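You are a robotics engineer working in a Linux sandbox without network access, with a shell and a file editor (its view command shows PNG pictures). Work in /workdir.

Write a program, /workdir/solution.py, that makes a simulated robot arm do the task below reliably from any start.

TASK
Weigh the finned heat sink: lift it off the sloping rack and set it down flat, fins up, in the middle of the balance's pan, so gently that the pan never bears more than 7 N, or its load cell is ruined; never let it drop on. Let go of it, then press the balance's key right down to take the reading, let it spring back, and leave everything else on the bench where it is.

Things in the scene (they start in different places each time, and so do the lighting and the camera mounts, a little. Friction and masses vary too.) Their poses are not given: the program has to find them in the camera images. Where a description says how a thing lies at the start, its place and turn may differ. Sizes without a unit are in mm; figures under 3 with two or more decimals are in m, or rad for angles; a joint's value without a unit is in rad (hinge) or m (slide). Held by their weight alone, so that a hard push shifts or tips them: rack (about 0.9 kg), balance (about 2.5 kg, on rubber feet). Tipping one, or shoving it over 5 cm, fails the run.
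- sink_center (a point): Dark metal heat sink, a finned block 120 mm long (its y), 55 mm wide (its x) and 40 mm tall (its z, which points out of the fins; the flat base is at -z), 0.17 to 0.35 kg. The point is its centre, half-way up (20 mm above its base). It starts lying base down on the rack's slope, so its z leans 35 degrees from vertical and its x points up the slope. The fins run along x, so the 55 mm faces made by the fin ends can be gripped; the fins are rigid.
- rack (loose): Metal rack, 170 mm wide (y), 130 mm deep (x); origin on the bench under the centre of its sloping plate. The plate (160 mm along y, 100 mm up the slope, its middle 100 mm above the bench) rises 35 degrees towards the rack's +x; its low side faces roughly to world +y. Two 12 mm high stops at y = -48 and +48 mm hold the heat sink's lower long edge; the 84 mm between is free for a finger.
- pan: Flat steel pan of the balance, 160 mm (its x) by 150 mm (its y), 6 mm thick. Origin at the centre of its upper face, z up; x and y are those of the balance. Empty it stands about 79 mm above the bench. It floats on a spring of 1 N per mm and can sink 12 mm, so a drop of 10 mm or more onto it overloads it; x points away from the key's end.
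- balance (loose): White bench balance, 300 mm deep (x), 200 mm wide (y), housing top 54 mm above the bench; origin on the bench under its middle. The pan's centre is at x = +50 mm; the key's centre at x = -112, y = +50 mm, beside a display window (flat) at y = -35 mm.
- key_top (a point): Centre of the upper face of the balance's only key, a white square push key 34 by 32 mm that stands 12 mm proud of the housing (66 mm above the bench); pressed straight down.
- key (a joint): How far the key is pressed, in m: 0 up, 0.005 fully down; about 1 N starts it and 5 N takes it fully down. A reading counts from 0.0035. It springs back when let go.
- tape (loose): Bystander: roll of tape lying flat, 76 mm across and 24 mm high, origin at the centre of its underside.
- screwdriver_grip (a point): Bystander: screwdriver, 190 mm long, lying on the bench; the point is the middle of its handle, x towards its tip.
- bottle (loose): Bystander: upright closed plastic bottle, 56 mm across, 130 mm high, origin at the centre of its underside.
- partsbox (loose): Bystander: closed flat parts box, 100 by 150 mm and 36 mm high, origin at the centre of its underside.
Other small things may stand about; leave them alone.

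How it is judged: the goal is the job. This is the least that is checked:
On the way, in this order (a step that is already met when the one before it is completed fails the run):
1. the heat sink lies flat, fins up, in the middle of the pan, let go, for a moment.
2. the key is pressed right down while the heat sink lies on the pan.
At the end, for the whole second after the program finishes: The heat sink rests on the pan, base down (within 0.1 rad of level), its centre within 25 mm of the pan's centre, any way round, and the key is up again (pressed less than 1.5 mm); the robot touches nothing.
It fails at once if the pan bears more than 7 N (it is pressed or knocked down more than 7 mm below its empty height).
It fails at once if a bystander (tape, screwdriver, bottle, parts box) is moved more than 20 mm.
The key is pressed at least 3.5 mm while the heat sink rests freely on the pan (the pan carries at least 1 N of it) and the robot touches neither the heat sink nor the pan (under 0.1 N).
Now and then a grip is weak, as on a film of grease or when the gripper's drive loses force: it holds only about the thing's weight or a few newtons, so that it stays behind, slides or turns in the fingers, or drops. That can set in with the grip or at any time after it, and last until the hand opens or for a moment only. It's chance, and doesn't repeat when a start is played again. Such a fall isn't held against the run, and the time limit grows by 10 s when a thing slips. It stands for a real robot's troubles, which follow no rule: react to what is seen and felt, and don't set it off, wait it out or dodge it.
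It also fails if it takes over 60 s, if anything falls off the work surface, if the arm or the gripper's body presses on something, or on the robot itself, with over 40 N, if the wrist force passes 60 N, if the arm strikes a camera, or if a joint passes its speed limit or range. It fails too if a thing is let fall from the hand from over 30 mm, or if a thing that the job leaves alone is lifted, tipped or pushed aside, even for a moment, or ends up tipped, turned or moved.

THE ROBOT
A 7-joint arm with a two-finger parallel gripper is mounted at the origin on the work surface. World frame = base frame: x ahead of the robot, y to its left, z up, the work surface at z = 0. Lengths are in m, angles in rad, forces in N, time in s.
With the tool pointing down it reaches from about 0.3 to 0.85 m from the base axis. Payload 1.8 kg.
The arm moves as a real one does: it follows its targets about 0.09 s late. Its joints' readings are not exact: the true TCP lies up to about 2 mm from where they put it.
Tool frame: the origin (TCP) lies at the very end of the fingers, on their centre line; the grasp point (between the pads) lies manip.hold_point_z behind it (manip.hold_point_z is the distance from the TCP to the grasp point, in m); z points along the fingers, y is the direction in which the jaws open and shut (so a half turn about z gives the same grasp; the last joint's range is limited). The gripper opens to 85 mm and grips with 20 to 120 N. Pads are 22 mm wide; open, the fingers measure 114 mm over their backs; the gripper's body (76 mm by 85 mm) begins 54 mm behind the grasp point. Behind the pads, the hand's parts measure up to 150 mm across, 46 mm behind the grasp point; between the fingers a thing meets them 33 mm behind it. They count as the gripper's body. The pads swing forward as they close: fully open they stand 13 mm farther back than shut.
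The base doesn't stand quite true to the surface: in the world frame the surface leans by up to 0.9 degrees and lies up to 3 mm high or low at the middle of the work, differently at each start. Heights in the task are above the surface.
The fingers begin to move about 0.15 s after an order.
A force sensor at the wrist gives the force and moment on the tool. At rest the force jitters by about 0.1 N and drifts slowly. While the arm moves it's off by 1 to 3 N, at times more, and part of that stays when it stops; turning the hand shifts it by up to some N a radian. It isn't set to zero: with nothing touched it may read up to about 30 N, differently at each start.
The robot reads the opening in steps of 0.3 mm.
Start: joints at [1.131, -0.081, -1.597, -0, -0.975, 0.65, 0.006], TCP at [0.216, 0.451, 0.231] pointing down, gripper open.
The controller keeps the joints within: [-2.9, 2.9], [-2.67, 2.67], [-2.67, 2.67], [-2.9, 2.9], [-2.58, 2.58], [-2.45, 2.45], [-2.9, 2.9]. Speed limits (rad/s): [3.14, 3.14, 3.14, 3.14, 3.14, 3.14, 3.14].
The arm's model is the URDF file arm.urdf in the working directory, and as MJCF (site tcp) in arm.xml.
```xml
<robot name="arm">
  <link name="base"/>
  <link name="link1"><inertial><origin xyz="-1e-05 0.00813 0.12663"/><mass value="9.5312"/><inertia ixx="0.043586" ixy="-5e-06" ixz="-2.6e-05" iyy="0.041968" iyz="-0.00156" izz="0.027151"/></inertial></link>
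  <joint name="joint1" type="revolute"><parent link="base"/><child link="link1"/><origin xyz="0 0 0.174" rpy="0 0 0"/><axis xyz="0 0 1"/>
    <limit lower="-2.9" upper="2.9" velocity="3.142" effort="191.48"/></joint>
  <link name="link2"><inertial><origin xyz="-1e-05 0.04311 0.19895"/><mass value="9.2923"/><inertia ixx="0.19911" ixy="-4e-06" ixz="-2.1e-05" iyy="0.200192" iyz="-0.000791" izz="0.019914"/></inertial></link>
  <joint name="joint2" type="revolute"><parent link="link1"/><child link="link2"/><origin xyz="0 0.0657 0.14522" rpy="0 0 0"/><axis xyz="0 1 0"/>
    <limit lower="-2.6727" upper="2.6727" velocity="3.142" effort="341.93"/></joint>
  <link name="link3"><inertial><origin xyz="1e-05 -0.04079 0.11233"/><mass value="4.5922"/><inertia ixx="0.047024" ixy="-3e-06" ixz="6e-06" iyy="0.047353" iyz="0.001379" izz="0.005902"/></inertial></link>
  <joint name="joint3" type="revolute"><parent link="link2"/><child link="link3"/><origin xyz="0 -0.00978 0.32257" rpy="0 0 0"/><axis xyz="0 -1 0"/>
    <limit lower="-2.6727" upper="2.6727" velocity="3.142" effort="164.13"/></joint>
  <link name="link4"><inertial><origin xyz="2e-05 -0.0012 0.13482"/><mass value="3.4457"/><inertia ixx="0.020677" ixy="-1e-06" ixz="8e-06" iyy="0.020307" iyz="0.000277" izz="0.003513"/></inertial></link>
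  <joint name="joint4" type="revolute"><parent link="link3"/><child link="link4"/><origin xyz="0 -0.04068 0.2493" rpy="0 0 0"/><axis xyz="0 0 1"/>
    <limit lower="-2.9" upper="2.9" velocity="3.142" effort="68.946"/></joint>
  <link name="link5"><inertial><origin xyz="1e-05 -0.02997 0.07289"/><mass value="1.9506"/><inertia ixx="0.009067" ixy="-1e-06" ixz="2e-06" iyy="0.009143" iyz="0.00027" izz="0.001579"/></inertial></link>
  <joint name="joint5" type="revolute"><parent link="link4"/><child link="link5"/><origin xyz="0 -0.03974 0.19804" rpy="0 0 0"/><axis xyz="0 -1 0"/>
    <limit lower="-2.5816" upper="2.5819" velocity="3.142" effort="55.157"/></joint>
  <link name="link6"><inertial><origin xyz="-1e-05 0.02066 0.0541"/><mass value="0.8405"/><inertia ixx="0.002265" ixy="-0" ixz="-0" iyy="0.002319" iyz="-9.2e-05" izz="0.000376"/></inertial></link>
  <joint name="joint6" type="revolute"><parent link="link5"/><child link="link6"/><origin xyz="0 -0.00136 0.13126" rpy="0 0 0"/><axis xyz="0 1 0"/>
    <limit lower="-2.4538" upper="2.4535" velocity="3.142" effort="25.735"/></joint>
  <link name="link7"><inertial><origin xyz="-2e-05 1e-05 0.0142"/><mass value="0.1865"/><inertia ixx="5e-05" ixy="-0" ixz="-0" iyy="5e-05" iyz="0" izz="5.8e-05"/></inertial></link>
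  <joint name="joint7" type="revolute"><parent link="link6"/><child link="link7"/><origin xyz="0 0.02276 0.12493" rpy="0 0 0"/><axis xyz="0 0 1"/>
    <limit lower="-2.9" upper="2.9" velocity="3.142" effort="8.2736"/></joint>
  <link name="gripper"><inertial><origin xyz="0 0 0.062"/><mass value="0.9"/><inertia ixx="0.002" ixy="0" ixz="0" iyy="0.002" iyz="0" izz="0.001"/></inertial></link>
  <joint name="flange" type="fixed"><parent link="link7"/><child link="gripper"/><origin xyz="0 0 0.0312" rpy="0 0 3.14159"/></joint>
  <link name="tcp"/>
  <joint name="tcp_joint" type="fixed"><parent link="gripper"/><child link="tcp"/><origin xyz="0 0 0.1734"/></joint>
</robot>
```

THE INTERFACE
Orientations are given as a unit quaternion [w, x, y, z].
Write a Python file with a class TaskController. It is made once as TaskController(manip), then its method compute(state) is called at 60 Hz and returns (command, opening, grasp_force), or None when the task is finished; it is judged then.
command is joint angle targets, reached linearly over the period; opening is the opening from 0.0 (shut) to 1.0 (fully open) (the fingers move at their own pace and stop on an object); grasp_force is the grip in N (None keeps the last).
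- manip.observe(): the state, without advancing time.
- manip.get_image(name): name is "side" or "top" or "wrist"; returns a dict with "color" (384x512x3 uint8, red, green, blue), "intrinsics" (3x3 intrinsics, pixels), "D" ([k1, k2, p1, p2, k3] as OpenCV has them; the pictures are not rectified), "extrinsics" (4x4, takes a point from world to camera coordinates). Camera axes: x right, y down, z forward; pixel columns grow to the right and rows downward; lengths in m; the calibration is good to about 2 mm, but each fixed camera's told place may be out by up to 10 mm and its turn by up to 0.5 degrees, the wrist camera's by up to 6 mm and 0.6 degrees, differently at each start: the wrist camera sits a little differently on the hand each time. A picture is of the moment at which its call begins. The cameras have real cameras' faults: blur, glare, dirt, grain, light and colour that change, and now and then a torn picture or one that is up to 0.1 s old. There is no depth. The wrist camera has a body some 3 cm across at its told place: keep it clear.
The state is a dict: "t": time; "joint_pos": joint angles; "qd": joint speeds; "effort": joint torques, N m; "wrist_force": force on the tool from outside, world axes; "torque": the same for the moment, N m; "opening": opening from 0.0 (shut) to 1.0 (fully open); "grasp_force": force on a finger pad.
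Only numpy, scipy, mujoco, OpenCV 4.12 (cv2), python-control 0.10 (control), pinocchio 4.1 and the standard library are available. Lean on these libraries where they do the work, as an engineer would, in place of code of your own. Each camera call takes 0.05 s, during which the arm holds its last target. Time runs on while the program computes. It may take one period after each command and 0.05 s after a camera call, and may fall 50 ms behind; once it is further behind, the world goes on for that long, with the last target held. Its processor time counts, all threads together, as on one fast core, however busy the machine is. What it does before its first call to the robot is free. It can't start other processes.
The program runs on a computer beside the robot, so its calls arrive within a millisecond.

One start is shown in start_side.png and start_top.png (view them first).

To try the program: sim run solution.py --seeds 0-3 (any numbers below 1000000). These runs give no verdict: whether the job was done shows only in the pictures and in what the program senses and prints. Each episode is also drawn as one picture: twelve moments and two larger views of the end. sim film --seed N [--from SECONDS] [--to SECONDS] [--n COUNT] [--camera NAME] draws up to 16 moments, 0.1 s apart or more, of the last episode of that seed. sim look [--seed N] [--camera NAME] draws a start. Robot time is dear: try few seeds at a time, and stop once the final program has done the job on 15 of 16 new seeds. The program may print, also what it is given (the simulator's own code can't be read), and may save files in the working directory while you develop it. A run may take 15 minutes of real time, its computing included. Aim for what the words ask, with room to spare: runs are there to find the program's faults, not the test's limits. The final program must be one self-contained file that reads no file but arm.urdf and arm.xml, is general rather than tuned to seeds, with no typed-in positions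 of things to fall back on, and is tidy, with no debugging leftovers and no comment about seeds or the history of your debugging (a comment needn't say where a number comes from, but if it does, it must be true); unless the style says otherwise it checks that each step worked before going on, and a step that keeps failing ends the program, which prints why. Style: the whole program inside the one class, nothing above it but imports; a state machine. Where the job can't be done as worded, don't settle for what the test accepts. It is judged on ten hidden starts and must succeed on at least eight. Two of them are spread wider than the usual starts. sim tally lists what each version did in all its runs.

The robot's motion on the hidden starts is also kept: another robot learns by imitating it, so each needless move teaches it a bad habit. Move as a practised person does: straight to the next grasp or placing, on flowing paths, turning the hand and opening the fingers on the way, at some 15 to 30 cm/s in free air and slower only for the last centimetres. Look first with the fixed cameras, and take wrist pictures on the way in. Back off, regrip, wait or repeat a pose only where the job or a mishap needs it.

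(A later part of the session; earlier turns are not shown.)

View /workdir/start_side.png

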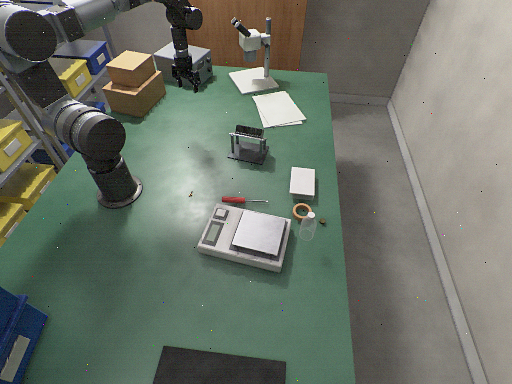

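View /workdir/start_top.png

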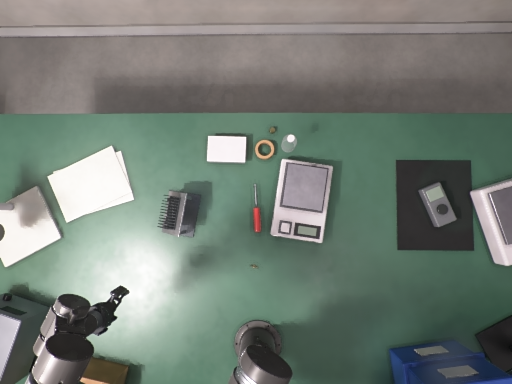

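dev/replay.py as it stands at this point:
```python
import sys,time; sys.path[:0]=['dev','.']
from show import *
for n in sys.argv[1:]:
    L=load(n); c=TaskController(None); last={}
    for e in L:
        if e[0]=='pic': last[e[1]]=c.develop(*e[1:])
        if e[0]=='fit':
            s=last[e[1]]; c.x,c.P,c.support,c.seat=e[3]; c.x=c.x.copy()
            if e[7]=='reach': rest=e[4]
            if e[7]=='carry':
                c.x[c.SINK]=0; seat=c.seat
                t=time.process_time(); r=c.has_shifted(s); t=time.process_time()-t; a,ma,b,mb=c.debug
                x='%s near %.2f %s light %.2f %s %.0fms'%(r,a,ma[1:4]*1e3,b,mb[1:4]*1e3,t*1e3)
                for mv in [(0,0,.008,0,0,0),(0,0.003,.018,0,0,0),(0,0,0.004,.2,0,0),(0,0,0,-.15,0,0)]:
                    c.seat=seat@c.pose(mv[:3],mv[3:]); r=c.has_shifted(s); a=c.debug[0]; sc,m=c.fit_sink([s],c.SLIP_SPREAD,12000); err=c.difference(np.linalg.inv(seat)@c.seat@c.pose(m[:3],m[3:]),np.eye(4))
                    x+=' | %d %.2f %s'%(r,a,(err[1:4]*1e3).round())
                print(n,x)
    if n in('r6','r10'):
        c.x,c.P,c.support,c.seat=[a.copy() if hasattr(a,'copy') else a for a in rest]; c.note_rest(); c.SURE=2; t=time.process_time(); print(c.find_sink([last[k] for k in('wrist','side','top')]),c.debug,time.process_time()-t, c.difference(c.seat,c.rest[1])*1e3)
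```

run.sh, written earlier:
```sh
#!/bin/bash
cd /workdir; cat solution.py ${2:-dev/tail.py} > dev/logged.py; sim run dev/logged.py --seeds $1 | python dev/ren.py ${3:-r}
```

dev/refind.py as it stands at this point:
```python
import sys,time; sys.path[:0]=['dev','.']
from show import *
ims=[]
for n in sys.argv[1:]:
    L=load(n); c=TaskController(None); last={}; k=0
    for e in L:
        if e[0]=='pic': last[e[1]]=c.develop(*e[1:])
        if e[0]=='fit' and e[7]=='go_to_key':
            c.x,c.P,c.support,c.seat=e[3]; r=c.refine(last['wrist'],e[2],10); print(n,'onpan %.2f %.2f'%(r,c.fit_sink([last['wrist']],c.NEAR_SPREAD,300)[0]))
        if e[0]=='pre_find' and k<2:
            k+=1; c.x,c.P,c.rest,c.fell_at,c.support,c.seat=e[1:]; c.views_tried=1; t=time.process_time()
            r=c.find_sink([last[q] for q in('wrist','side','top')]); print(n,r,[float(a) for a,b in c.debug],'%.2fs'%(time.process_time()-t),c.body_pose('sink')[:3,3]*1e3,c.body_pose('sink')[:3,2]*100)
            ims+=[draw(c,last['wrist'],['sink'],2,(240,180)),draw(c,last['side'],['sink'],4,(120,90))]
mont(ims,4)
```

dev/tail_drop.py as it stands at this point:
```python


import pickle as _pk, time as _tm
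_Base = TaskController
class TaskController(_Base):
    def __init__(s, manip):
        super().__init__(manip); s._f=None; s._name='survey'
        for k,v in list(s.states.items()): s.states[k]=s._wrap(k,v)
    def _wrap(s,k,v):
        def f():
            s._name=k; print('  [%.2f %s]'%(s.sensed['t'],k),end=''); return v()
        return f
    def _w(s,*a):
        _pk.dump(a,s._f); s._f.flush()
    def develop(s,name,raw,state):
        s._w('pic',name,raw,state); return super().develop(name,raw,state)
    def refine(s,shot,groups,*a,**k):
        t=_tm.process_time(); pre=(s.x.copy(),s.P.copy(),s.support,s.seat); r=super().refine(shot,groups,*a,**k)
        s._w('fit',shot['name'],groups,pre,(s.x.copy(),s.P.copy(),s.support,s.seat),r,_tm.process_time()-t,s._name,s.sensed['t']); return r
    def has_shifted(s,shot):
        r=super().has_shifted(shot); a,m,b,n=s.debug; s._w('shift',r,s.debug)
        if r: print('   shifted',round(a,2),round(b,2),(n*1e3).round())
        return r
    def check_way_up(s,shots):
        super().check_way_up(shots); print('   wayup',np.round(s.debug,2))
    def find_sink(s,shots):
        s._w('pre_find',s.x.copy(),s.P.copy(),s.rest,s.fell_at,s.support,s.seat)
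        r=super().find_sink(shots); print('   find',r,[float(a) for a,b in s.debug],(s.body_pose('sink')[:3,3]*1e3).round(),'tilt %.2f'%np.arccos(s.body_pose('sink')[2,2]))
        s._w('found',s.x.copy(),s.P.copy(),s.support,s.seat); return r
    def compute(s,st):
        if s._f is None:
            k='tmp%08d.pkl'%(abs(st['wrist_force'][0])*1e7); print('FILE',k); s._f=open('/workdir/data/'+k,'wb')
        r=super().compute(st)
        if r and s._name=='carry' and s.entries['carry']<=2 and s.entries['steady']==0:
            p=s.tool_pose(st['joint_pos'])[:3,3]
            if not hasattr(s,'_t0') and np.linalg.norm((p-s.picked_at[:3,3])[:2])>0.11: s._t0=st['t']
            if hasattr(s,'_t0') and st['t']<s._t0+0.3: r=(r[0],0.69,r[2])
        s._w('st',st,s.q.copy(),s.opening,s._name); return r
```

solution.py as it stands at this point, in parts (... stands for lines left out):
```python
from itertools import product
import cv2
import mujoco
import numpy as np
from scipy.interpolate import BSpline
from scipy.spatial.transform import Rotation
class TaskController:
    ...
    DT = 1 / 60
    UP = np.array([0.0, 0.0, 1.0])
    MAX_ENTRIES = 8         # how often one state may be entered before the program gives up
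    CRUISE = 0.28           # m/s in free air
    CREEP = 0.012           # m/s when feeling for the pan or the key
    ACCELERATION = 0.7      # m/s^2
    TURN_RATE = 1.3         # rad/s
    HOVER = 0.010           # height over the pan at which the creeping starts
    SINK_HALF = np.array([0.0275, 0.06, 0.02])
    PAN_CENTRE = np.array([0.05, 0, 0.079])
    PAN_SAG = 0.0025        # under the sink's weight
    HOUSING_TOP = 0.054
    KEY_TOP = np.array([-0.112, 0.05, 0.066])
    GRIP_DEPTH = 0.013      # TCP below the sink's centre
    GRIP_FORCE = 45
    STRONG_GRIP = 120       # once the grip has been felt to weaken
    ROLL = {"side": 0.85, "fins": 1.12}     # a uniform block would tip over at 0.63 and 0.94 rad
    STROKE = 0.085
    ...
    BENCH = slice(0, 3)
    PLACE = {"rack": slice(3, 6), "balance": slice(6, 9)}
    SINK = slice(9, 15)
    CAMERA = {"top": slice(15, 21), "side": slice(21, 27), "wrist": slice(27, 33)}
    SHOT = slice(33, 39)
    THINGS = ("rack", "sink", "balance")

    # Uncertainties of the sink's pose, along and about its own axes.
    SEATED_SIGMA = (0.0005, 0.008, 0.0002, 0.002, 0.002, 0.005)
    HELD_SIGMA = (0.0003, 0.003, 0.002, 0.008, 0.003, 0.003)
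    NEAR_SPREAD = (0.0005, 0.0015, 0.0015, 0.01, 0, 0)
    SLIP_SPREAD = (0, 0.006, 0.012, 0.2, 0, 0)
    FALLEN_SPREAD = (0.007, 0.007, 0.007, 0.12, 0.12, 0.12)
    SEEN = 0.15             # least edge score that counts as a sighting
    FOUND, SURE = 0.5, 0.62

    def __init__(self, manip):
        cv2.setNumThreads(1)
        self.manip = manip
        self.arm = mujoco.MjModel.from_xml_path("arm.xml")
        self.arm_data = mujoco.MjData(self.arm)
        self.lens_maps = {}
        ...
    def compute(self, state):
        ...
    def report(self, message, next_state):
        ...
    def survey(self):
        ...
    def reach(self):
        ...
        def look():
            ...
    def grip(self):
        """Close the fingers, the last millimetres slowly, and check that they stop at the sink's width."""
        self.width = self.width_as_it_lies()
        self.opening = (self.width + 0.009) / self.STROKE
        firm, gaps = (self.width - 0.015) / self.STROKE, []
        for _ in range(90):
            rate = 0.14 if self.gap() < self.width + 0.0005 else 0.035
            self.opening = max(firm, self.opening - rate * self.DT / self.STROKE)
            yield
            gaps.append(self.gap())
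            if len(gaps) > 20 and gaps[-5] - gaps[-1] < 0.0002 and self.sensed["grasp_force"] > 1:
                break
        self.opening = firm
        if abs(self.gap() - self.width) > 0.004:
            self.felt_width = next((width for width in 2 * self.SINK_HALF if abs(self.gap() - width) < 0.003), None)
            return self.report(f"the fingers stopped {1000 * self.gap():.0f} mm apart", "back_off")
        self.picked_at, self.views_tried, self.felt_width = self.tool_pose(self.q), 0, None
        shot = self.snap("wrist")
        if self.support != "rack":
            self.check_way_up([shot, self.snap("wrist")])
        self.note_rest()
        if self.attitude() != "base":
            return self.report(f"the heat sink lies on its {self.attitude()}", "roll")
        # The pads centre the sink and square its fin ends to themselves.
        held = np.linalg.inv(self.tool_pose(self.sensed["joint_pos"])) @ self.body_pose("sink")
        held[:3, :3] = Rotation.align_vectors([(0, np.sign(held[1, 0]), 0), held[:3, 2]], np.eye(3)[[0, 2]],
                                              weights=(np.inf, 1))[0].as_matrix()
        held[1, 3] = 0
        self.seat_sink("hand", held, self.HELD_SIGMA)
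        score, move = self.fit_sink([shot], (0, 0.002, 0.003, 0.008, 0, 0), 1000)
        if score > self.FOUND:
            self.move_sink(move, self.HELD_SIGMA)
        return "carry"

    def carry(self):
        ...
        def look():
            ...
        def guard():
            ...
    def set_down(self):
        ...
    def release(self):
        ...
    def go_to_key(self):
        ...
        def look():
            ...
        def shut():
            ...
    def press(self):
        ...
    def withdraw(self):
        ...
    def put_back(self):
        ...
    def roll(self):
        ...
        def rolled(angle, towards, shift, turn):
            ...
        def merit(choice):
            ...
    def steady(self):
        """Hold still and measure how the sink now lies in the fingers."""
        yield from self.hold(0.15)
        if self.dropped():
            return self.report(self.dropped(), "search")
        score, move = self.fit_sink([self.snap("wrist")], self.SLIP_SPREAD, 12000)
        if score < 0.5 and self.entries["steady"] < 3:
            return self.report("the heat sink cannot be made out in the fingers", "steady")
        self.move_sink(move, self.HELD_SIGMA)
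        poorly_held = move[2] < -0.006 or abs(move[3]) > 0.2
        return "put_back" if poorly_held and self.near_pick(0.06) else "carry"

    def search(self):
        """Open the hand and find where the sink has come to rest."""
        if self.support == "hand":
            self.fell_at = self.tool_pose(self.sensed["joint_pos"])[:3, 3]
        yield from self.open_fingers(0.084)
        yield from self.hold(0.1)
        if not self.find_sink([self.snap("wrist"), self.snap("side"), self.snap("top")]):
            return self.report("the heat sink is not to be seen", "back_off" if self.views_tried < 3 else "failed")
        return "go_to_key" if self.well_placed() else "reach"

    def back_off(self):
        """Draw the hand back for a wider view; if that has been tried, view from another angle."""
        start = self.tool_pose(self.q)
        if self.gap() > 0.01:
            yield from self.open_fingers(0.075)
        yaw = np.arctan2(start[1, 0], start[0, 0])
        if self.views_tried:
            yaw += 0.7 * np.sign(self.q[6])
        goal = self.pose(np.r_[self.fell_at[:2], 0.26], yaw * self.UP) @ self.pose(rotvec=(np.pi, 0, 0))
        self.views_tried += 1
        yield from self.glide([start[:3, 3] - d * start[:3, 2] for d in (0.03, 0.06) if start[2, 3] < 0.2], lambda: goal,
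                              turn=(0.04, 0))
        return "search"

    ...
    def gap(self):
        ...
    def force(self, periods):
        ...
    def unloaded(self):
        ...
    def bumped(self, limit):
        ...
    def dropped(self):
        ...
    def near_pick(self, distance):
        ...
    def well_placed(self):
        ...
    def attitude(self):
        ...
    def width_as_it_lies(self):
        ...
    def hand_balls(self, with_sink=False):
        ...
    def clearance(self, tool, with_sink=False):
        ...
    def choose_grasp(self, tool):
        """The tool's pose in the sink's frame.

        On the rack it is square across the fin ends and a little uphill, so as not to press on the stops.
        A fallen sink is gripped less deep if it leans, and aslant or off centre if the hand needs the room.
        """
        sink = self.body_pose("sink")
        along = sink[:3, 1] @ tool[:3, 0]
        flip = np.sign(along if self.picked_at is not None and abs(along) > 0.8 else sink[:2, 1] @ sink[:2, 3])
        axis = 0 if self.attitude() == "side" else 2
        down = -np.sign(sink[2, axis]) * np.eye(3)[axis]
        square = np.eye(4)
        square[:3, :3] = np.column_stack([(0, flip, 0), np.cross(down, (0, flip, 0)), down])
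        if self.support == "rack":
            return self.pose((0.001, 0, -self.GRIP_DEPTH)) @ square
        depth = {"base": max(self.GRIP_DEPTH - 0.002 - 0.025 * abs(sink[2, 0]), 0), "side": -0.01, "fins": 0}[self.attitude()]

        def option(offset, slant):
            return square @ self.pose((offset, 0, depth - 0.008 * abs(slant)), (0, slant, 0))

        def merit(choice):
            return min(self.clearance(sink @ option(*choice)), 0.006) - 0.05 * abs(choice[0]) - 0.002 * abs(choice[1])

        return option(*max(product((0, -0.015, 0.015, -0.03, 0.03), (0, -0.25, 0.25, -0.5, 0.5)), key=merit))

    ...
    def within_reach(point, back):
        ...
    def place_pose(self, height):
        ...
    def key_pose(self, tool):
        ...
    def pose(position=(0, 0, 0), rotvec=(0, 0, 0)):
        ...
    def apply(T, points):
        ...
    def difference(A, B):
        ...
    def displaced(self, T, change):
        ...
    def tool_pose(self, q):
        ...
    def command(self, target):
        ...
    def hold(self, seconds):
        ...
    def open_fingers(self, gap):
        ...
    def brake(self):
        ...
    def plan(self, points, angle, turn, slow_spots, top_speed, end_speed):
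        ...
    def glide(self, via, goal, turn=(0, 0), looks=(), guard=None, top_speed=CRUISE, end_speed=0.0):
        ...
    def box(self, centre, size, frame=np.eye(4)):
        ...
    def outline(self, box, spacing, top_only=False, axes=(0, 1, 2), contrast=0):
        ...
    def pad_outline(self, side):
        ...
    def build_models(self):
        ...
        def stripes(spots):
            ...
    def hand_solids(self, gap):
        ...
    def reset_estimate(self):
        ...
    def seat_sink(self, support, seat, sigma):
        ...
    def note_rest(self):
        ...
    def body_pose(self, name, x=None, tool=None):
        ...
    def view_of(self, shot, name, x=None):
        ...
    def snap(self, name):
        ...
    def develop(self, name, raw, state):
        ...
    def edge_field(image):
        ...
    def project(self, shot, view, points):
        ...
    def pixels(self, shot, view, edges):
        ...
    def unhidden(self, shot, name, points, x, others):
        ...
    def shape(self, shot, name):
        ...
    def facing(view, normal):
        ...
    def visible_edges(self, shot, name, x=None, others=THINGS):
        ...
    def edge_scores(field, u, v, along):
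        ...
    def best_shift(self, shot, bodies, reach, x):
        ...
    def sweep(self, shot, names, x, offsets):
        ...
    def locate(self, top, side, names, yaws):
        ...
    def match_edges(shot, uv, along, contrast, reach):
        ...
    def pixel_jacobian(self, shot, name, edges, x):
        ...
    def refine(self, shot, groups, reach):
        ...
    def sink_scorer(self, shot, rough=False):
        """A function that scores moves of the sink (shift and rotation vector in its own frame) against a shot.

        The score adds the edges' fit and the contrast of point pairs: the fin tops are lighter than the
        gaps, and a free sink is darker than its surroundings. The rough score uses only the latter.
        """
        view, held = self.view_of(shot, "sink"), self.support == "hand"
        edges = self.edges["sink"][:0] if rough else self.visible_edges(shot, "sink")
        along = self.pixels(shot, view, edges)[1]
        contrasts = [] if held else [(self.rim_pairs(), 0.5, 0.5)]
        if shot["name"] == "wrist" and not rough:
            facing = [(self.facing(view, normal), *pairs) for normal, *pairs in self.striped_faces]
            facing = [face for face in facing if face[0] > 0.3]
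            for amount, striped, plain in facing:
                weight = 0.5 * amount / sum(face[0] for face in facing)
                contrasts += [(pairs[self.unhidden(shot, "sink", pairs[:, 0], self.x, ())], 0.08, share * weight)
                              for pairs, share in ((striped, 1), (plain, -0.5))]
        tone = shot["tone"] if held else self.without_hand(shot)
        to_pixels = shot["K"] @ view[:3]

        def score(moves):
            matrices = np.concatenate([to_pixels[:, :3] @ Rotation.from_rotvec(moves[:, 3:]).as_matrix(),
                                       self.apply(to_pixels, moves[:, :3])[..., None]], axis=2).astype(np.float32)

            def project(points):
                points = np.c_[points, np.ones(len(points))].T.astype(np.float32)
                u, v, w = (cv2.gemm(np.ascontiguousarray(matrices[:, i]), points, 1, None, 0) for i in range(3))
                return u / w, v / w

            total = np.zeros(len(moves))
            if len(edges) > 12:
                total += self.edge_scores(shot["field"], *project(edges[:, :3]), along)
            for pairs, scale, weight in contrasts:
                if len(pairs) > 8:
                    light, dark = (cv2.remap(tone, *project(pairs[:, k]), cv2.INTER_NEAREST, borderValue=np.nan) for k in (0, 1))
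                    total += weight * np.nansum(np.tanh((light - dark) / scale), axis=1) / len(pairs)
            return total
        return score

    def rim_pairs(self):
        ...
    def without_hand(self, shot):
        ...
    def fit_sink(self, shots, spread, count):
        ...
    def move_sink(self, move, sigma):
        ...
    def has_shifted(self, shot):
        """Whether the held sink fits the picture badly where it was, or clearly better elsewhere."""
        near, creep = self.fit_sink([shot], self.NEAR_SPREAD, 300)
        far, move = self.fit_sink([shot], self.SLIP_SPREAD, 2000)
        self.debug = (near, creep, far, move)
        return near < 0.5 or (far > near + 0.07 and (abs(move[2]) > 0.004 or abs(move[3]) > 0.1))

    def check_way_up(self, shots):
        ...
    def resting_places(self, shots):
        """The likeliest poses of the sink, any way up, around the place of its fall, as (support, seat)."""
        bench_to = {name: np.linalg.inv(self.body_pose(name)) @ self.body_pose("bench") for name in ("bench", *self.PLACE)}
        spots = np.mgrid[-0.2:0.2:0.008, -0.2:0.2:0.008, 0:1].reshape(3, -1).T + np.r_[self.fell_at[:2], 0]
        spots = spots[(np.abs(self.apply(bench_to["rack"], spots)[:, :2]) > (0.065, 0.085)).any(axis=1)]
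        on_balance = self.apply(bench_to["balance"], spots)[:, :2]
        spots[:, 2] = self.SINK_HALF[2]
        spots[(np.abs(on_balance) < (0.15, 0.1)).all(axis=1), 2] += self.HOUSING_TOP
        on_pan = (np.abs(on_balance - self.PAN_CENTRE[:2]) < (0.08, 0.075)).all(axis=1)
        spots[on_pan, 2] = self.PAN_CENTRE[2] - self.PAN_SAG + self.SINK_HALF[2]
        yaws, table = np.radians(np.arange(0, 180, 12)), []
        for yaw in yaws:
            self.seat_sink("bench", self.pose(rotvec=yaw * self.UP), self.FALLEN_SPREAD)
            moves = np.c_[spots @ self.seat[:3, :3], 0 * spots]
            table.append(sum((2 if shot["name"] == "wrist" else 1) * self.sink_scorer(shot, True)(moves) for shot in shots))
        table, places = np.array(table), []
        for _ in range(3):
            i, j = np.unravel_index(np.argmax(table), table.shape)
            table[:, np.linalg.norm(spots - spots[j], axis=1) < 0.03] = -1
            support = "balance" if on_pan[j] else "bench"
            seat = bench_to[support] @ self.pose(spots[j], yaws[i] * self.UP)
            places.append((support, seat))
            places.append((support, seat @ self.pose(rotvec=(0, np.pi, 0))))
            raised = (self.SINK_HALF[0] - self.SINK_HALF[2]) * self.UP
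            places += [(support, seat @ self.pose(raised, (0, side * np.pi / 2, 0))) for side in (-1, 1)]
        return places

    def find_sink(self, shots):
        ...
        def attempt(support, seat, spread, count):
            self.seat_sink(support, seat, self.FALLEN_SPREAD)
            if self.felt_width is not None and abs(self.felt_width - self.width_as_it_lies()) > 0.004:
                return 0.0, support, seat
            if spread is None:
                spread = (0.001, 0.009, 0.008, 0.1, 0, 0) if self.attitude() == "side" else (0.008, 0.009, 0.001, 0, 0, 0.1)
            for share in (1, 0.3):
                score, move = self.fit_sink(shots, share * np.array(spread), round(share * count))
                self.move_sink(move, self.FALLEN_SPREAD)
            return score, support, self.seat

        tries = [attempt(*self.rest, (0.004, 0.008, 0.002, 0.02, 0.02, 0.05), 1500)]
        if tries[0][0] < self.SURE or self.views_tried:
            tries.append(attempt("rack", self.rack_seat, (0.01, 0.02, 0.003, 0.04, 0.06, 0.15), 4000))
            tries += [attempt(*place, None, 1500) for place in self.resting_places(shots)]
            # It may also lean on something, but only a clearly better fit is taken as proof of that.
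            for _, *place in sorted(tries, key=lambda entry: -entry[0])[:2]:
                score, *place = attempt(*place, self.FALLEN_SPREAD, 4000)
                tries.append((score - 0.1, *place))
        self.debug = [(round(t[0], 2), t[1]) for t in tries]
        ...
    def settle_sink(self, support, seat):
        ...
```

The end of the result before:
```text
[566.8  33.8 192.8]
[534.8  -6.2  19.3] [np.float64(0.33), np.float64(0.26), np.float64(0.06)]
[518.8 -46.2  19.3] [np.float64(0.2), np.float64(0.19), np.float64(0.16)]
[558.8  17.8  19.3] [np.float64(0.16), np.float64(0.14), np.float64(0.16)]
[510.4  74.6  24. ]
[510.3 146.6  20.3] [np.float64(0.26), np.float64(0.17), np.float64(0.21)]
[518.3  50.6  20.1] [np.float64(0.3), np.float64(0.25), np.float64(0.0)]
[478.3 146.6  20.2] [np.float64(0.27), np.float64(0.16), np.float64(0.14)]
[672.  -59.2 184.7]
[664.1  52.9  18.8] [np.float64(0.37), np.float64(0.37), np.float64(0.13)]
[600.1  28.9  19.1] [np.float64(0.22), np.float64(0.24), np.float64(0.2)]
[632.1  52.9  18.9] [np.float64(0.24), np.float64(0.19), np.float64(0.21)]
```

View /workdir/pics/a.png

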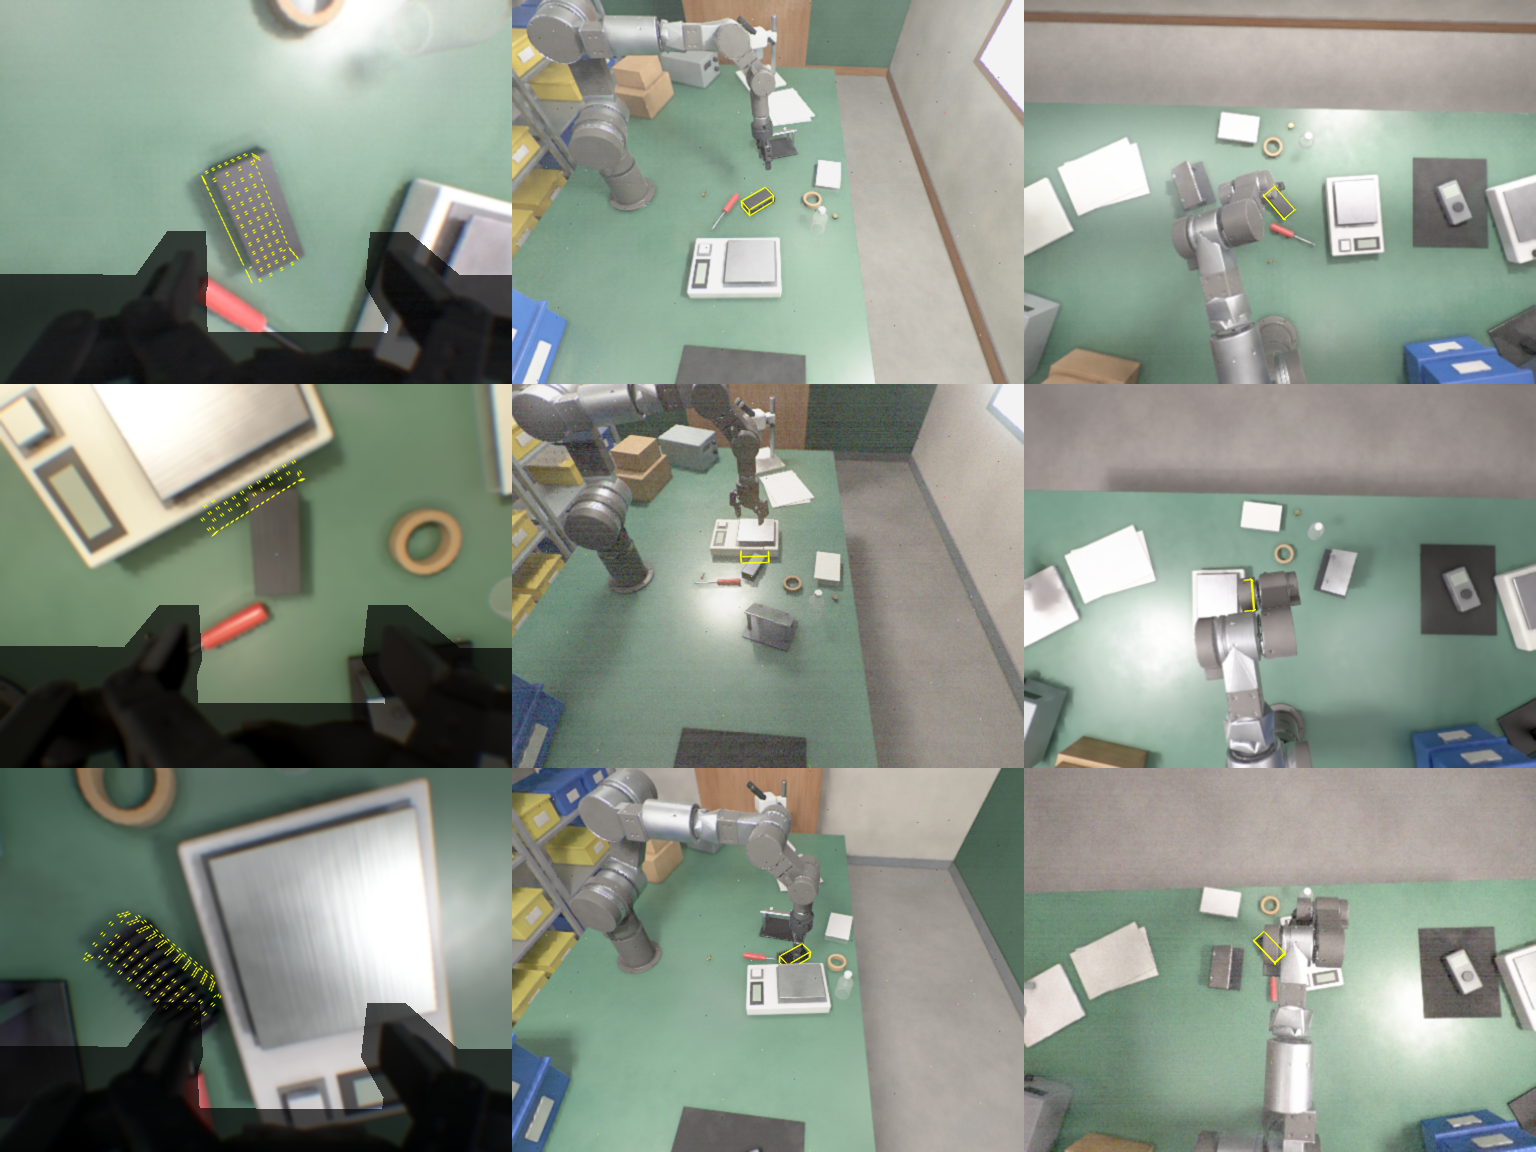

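```bash
cd /workdir; python - <<'E'
s=open('solution.py').read()
def rep(a,b):
    global s
    assert s.count(a)==1,(s.count(a),a); s=s.replace(a,b)
rep('''[self.snap("wrist"), self.snap("side"), self.snap("top")]''','''[self.snap("wrist"), self.snap("side")]''')
rep("(self.rim_pairs(), 0.5, 0.5)","(self.rim_pairs(), 0.35, 0.5)")
rep('''        on_balance = self.apply(bench_to["balance"], spots)[:, :2]
''','''        beside_balance = (np.abs(self.apply(bench_to["balance"], spots)[:, :2]) - (0.15, 0.1)).max(axis=1)
        spots = spots[(beside_balance < 0) | (beside_balance > 0.018)]
        on_balance = self.apply(bench_to["balance"], spots)[:, :2]
''')
open('solution.py','w').write(s)
E
sed -i "s/('wrist','side','top')/('wrist','side')/" dev/refind.py; OMP_NUM_THREADS=1 python dev/refind.py d11 d12 d14 f14 f15 f16 f17 e15;  OMP_NUM_THREADS=1 python dev/replay.py r{2,4} | cut -c1-80
```

View /workdir/pics/a.png

```text
d11 True [0.79, 0.79, 0.37, 0.31, 0.34, 0.36, 0.35, 0.3, 0.35, 0.41, 0.29, 0.25, 0.31, 0.32, 0.69, 0.69] 0.67s [ 514.5 -267.2  113.7] [49.8 28.3 82. ]
d12 True [0.06, 0.07, 1.06, 0.78, 0.83, 0.82, 0.76, 0.55, 0.6, 0.64, 0.28, 0.51, 0.41, 0.34, 0.98, 0.76] 0.80s [592.8  88.3  20.7] [ -0.4   0.4 100. ]
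d12 True [0.93, 0.03, 0.95, 0.71, 0.67, 0.69, 0.34, 0.45, 0.37, 0.36, 0.3, 0.37, 0.33, 0.3, 0.88, 0.88] 0.74s [597.8 106.   21. ] [ -0.9   0.4 100. ]
d14 True [0.05, 0.15, 1.02, 0.87, 1.06, 1.13, 0.92, 0.79, 0.87, 0.87, 0.8, 0.67, 0.9, 0.98, 1.08, 1.13] 0.86s [625.7 -78.2  20.8] [-67.1 -72.6  15.1]
d14 True [1.0, 0.04, 0.92, 0.74, 1.07, 1.23, 0.91, 0.74, 1.07, 1.21, 0.7, 0.54, 0.75, 1.01, 1.15, 1.13] 0.78s [627.6 -82.9  27. ] [68.6 72.7  1.1]
f14 True [0.07, 0.13, 0.62, 0.85, 0.41, 0.5, 0.29, 0.32, 0.28, 0.3, 0.34, 0.33, 0.3, 0.31, 0.77, 0.54] 0.78s [543.6 -11.   19.1] [  2.2  -2.9 -99.9]
f14 True [0.05, 0.08, 0.64, 0.84, 0.4, 0.42, 0.34, 0.35, 0.3, 0.32, 0.33, 0.31, 0.31, 0.32, 0.74, 0.55] 0.73s [543.6  -9.7  19.4] [  -0.5    0.4 -100. ]
f15 True [0.06, 0.13, 0.7, 0.9, 0.56, 0.6, 0.38, 0.37, 0.36, 0.4, 0.68, 0.88, 0.55, 0.58, 0.88, 0.88] 0.72s [500.   -7.3  18.9] [ -3.9  -4.1 -99.8]
f15 onpan 0.13 0.36
f15 onpan 0.18 0.45
f15 True [0.66, 0.11, 0.61, 0.93, 0.54, 0.54, 0.4, 0.47, 0.39, 0.38, 0.44, 0.63, 0.42, 0.44, 0.88, 0.56] 0.75s [541.9 189.6  97.6] [  -2.7    1.2 -100. ]
f16 True [0.02, 0.03, 0.88, 0.81, 0.89, 0.75, 0.31, 0.39, 0.36, 0.37, 0.46, 0.44, 0.43, 0.51, 0.86, 0.88] 0.85s [656.4  47.9  27.3] [ 48.3 -87.5   0.8]
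f16 onpan 0.27 0.96
f17 True [0.03, 0.07, 0.75, 0.68, 1.07, 1.07, 0.64, 0.49, 0.77, 0.77, 0.65, 0.61, 0.71, 0.85, 1.06, 1.01] 0.77s [554.3  53.3  28.5] [ 90.5 -42.6  -2.5]
f17 True [0.46, 0.13, 0.45, 0.71, 0.38, 0.4, 0.44, 0.52, 0.36, 0.37, 0.45, 0.71, 0.3, 0.39, 0.62, 0.63] 0.74s [514.7  74.4  20.6] [  -0.3   -0.7 -100. ]
e15 True [0.8, 0.82, 0.34, 0.28, 0.35, 0.38, 0.34, 0.3, 0.38, 0.36, 0.27, 0.25, 0.22, 0.19, 0.76, 0.75] 0.67s [ 510.4 -233.   110.3] [48.2 30.9 82. ]
e15 onpan 0.34 1.02
r2 False near 0.69 [ 0.5 -2.6  0.6] light 0.70 [ 0.9 -2.8 16.9] 19ms | 1 0.39 [ 
r2 False near 0.85 [ 0.8 -1.9  3.5] light 0.86 [ 1.1 -2.6 17.9] 19ms | 1 0.51 [ 
r4 False near 0.85 [ -0.    1.1 -10.4] light 0.92 [ -0.3   2.4 -49.9] 19ms | 1 0
r4 False near 0.89 [ 0.8 -0.  -5.8] light 0.92 [  0.1   0.7 -41.2] 18ms | 1 0.77
r4 False near 0.88 [  0.1  -0.8 -17.2] light 0.93 [ -0.3  -0.5 -49.7] 18ms | 1 0
```

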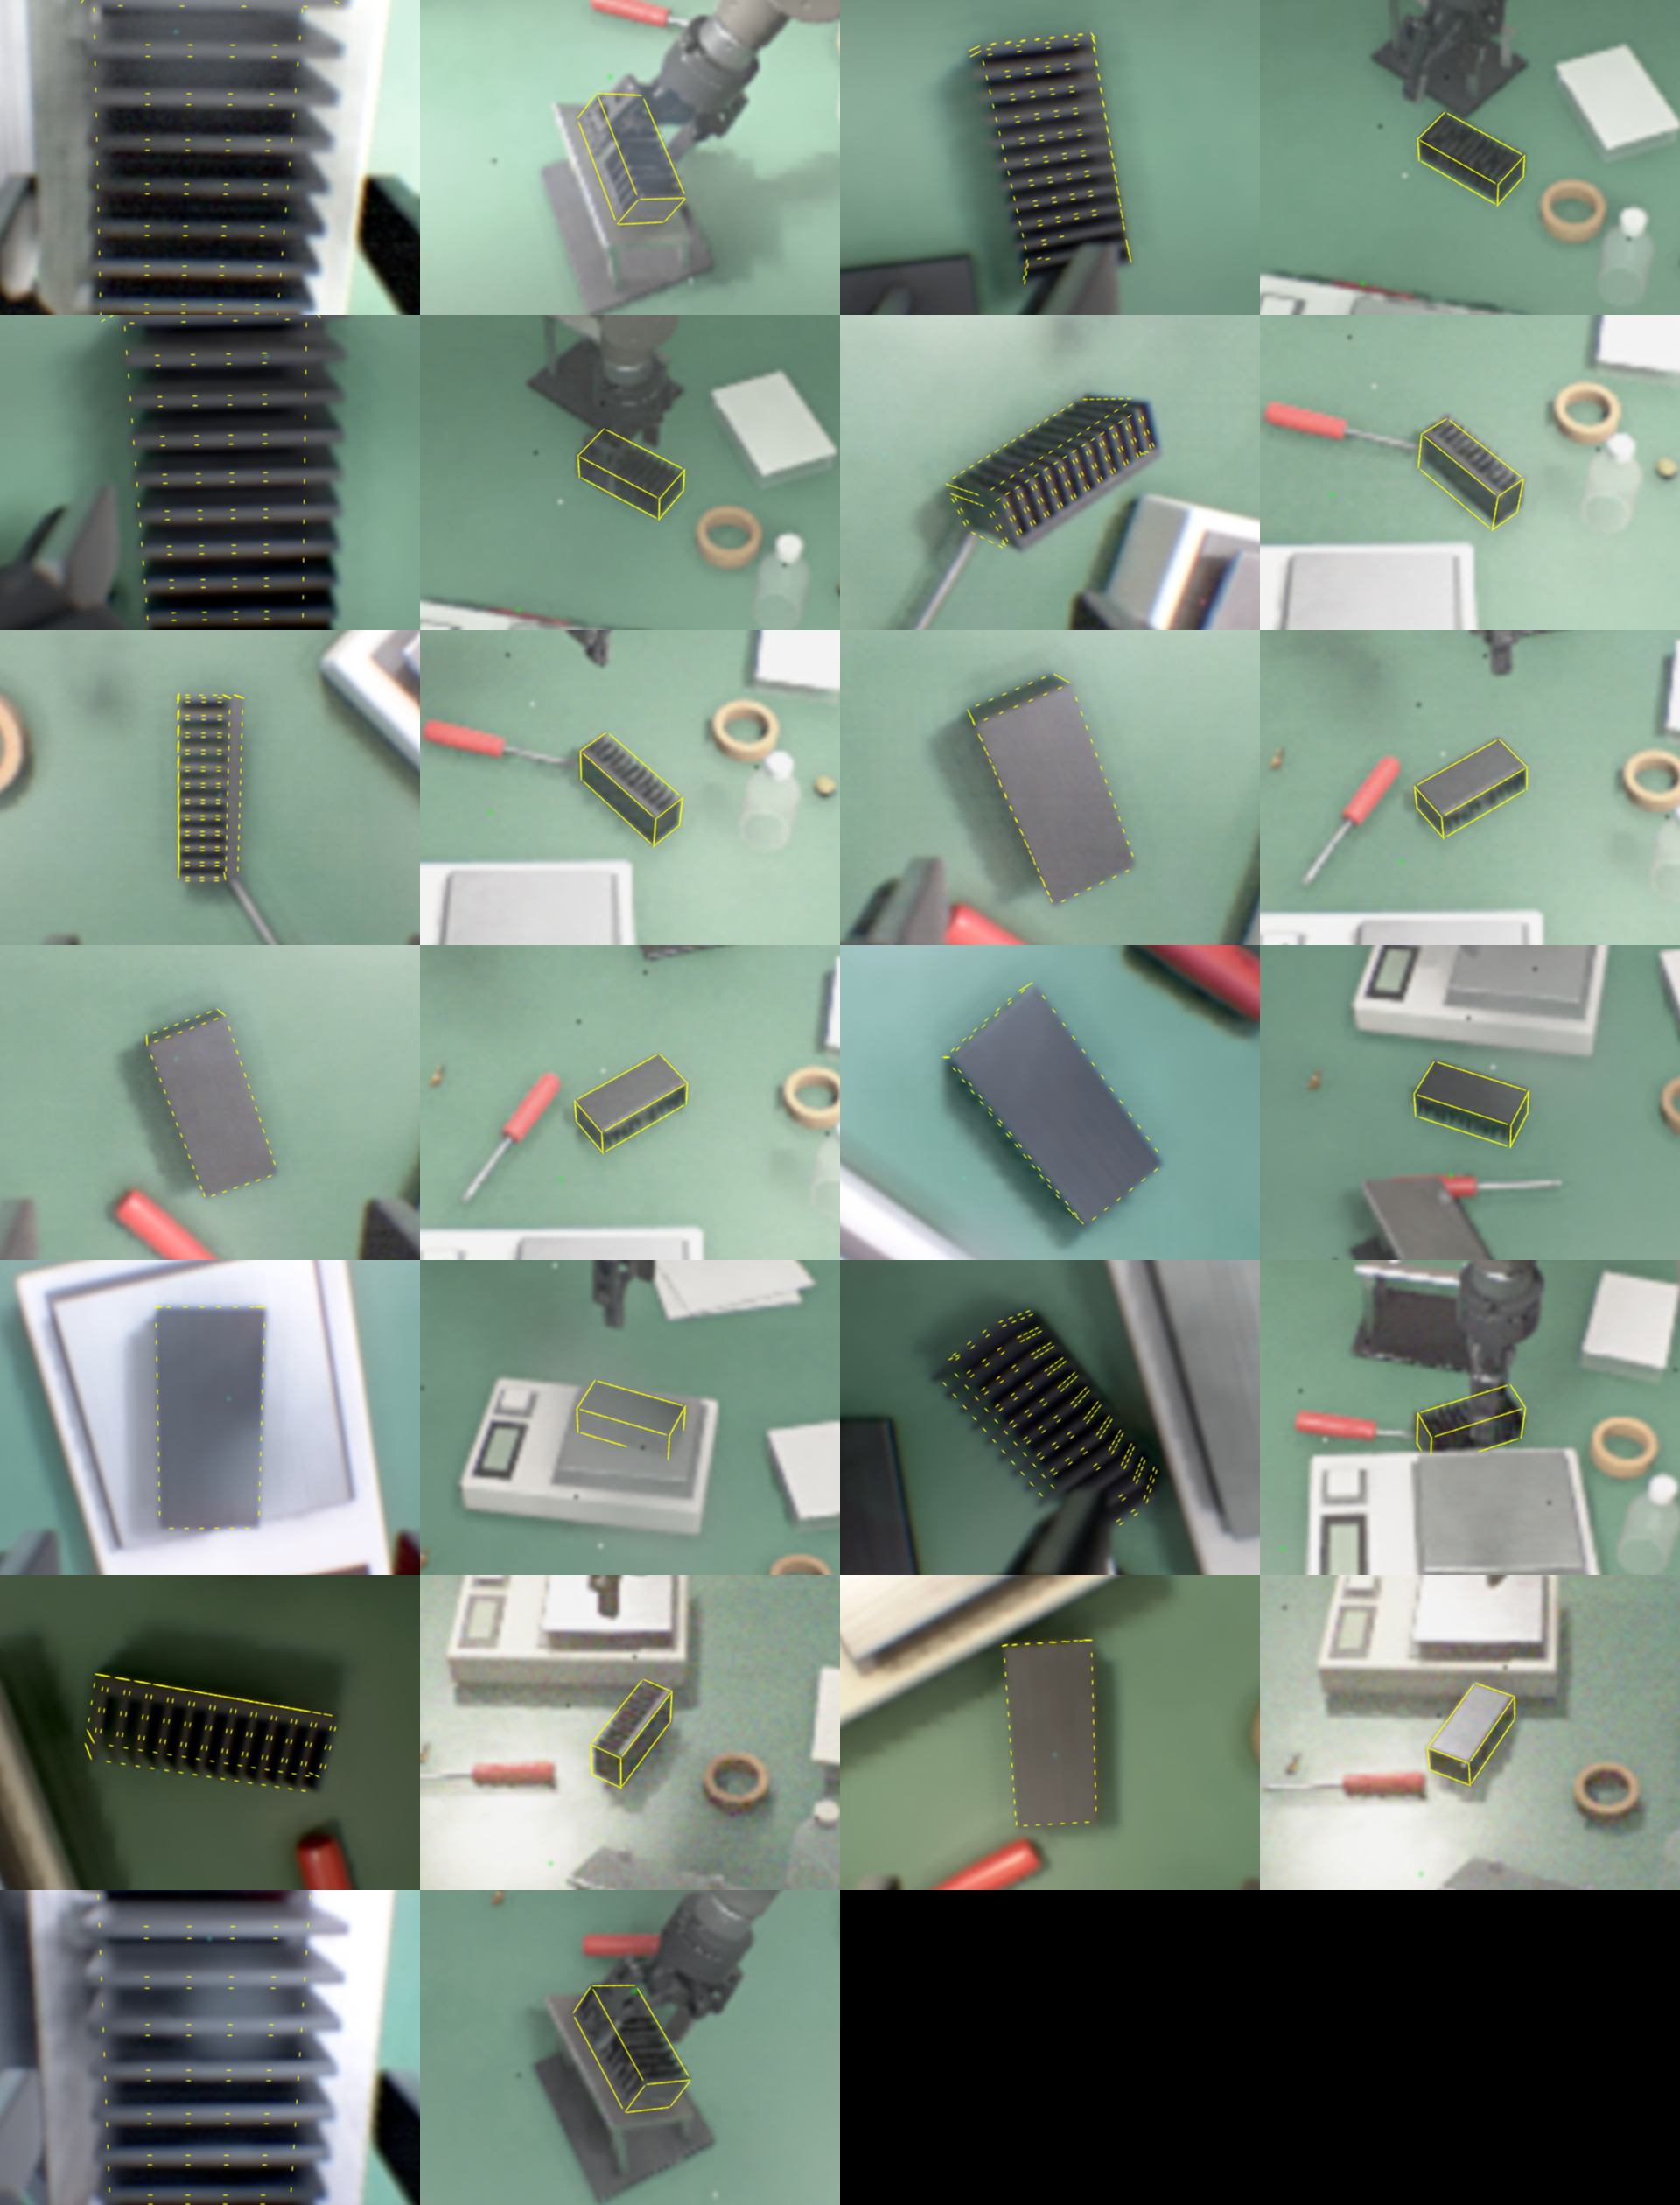

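```bash
cd /workdir; python - <<'E'
s=open('solution.py').read()
def rep(a,b):
    global s
    assert s.count(a)==1,(s.count(a),a); s=s.replace(a,b)
rep('''        return "go_to_key" if self.well_placed() else "reach"
''','''        sink, tool = self.body_pose("sink")[:3, 3], self.tool_pose(self.q)[:3, 3]
        if self.support != "rack" and not self.views_tried and np.linalg.norm((sink - tool)[:2]) > 0.03:
            self.note_rest()
            return self.report("the heat sink has fallen", "back_off")
        return "go_to_key" if self.well_placed() else "reach"
''')
rep('"""Draw the hand back for a wider view; if that has been tried, view from another angle."""','"""Take the hand to a view from above the sink; if that has been tried, view from another angle."""')
rep("np.r_[self.fell_at[:2], 0.26]","np.r_[self.fell_at[:2], 0.22]")
rep("for d in (0.03, 0.06) if start[2, 3] < 0.2]","for d in (0.04, 0.08) if start[2, 3] < 0.16]")
rep('''                tries.append((score - 0.1, *place))
''','''                sink = self.body_pose("sink")
                if sink[2, 3] - np.abs(sink[2, :3]) @ self.SINK_HALF > -0.005:
                    tries.append((score - 0.1, *place))
''')
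rep('''    SEEN = 0.15             # least edge score that counts as a sighting
    FOUND, SURE = 0.5, 0.62
''','''
    # Least scores: of edges for a picture to be used; of edges and contrasts for a held sink to be made out,
    # for a free one to be found, and for a free one to be looked for no further.
    SEEN, HELD, FOUND, SURE = 0.15, 0.5, 0.6, 0.72
''')
rep("near < 0.5 or","near < self.HELD or")
rep("if score < 0.5 and","if score < self.HELD and")
rep('''        if score > self.FOUND:
            self.move_sink(move''','''        if score > self.HELD:
            self.move_sink(move''')
open('solution.py','w').write(s)
t=open('dev/tail_drop.py').read().replace(">0.11: s._t0",">0.09: s._t0")
open('dev/tail_drop.py','w').write(t)
E
dev/run.sh 14-17 dev/tail_drop.py h
```

```text
seed 14: ran (21.87 s, 1.12 s of it while the program computed)
  peaks (forces smoothed over 0.04 s; joint_speed as a share of its limit): {'wrist_N': 13.02, 'joint_speed': 0.41}
  printed:
      [0.02 reach]  [3.31 grip]  [3.84 carry]5.8 s: the heat sink has slipped out -> search
      [5.81 search]   find True [0.09, 0.11, 1.21, 0.85, 0.73, 0.89, 1.11, 0.79, 0.77, 0.85, 0.86, 0.75, 0.57, 0.54, 1.14, 1.13] [608.  91.  19.] tilt 0.00
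    6.4 s: the heat sink has fallen -> back_off
      [6.39 back_off]  [7.92 search]   find True [1.24, 0.09, 1.23, 0.87, 0.94, 0.9, 1.11, 0.78, 0.93, 0.89, 0.92, 0.62, 0.84, 0.89, 1.14, 1.13] [606.  91.  16.] tilt 0.01
      [8.03 reach]  [11.11 grip]   wayup [0.51 0.96]
      [11.64 carry]  [15.19 set_down]  [16.21 release]  [16.51 go_to_key]  [18.43 press]  [19.74 withdraw]20.6 s: the reading is taken -> done
seed 15: ran (23.94 s, 1.04 s of it while the program computed)
  peaks (forces smoothed over 0.04 s; joint_speed as a share of its limit): {'wrist_N': 12.56, 'joint_speed': 0.42}
  printed:
      [0.02 reach]  [4.69 grip]  [5.21 carry]7.1 s: the heat sink has slipped out -> search
      [7.08 search]   find True [0.09, 0.11, 1.12, 0.76, 0.82, 0.82, 0.81, 0.69, 0.76, 0.78, 0.57, 0.37, 0.57, 0.73] [599. -50.  17.] tilt 0.01
    7.7 s: the heat sink has fallen -> back_off
      [7.66 back_off]  [9.37 search]   find True [1.23, 0.29, 1.24, 0.94, 0.97, 0.98, 1.08, 0.93, 0.95, 0.96, 0.4, 0.43, 0.42, 0.45] [604. -53.  17.] tilt 0.01
      [9.47 reach]  [13.62 grip]   wayup [0.59 1.01]
      [14.16 carry]  [17.21 set_down]  [18.26 release]  [18.56 go_to_key]  [20.46 press]  [21.81 withdraw]22.6 s: the reading is taken -> done
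seed 16: ran (20.52 s, 1.08 s of it while the program computed)
  peaks (forces smoothed over 0.04 s; joint_speed as a share of its limit): {'wrist_N': 12.46, 'joint_speed': 0.34}
  printed:
      [0.02 reach]  [3.57 grip]  [4.10 carry]6.1 s: the heat sink has slipped out -> search
      [6.07 search]   find True [0.06, 0.07, 0.9, 0.59, 0.79, 0.83, 0.33, 0.4, 0.41, 0.4, 0.89, 0.54, 0.69, 0.67, 0.84, 0.86] [637.  39.  20.] tilt 0.01
    6.7 s: the heat sink has fallen -> back_off
      [6.65 back_off]  [8.30 search]   find True [1.09, 0.1, 1.1, 0.8, 0.89, 0.9, 0.56, 0.38, 0.57, 0.47, 0.42, 0.48, 0.37, 0.36] [639.  48.  20.] tilt 0.01
      [8.40 reach]  [10.82 grip]   wayup [0.52 1.01]
      [11.35 carry]  [14.10 set_down]  [15.02 release]  [15.32 go_to_key]  [17.22 press]  [18.38 withdraw]19.2 s: the reading is taken -> done
seed 17: ran (23.63 s, 1.1 s of it while the program computed)
  peaks (forces smoothed over 0.04 s; joint_speed as a share of its limit): {'wrist_N': 12.73, 'joint_speed': 0.37}
  printed:
      [0.02 reach]  [4.56 grip]  [5.09 carry]5.3 s: the grip is weak -> put_back
      [5.33 put_back]  [5.69 search]   find True [0.85] [ 606. -189.  115.] tilt 0.61
      [6.17 reach]  [6.47 grip]  [7.01 carry]8.8 s: the heat sink has slipped out -> search
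      [8.82 search]   find True [0.07, 0.1, 1.1, 0.9, 0.85, 1.04, 0.44, 0.42, 0.54, 0.51, 0.54, 0.42, 0.55, 0.78, 1.03] [587. -27.  21.] tilt 0.00
    9.4 s: the heat sink has fallen -> back_off
      [9.41 back_off]  [11.15 search]   find True [1.1, 0.2, 1.08, 0.76, 0.91, 0.92, 0.91, 0.6, 0.82, 0.74, 0.8, 0.53, 0.71, 0.83, 1.0, 1.0] [588. -25.  22.] tilt 0.01
      [11.25 reach]  [13.65 grip]   wayup [0.66 0.99]
      [14.18 carry]  [17.33 set_down]  [18.13 release]  [18.43 go_to_key]  [20.35 press]  [21.50 withdraw]22.3 s: the reading is taken -> done
seed 14 drawn, picture: /workdir/pics/film_48_14.png
seed 15 drawn, picture: /workdir/pics/film_48_15.png
seed 16 drawn, picture: /workdir/pics/film_48_16.png
seed 17 drawn, picture: /workdir/pics/film_48_17.png
4 run
```

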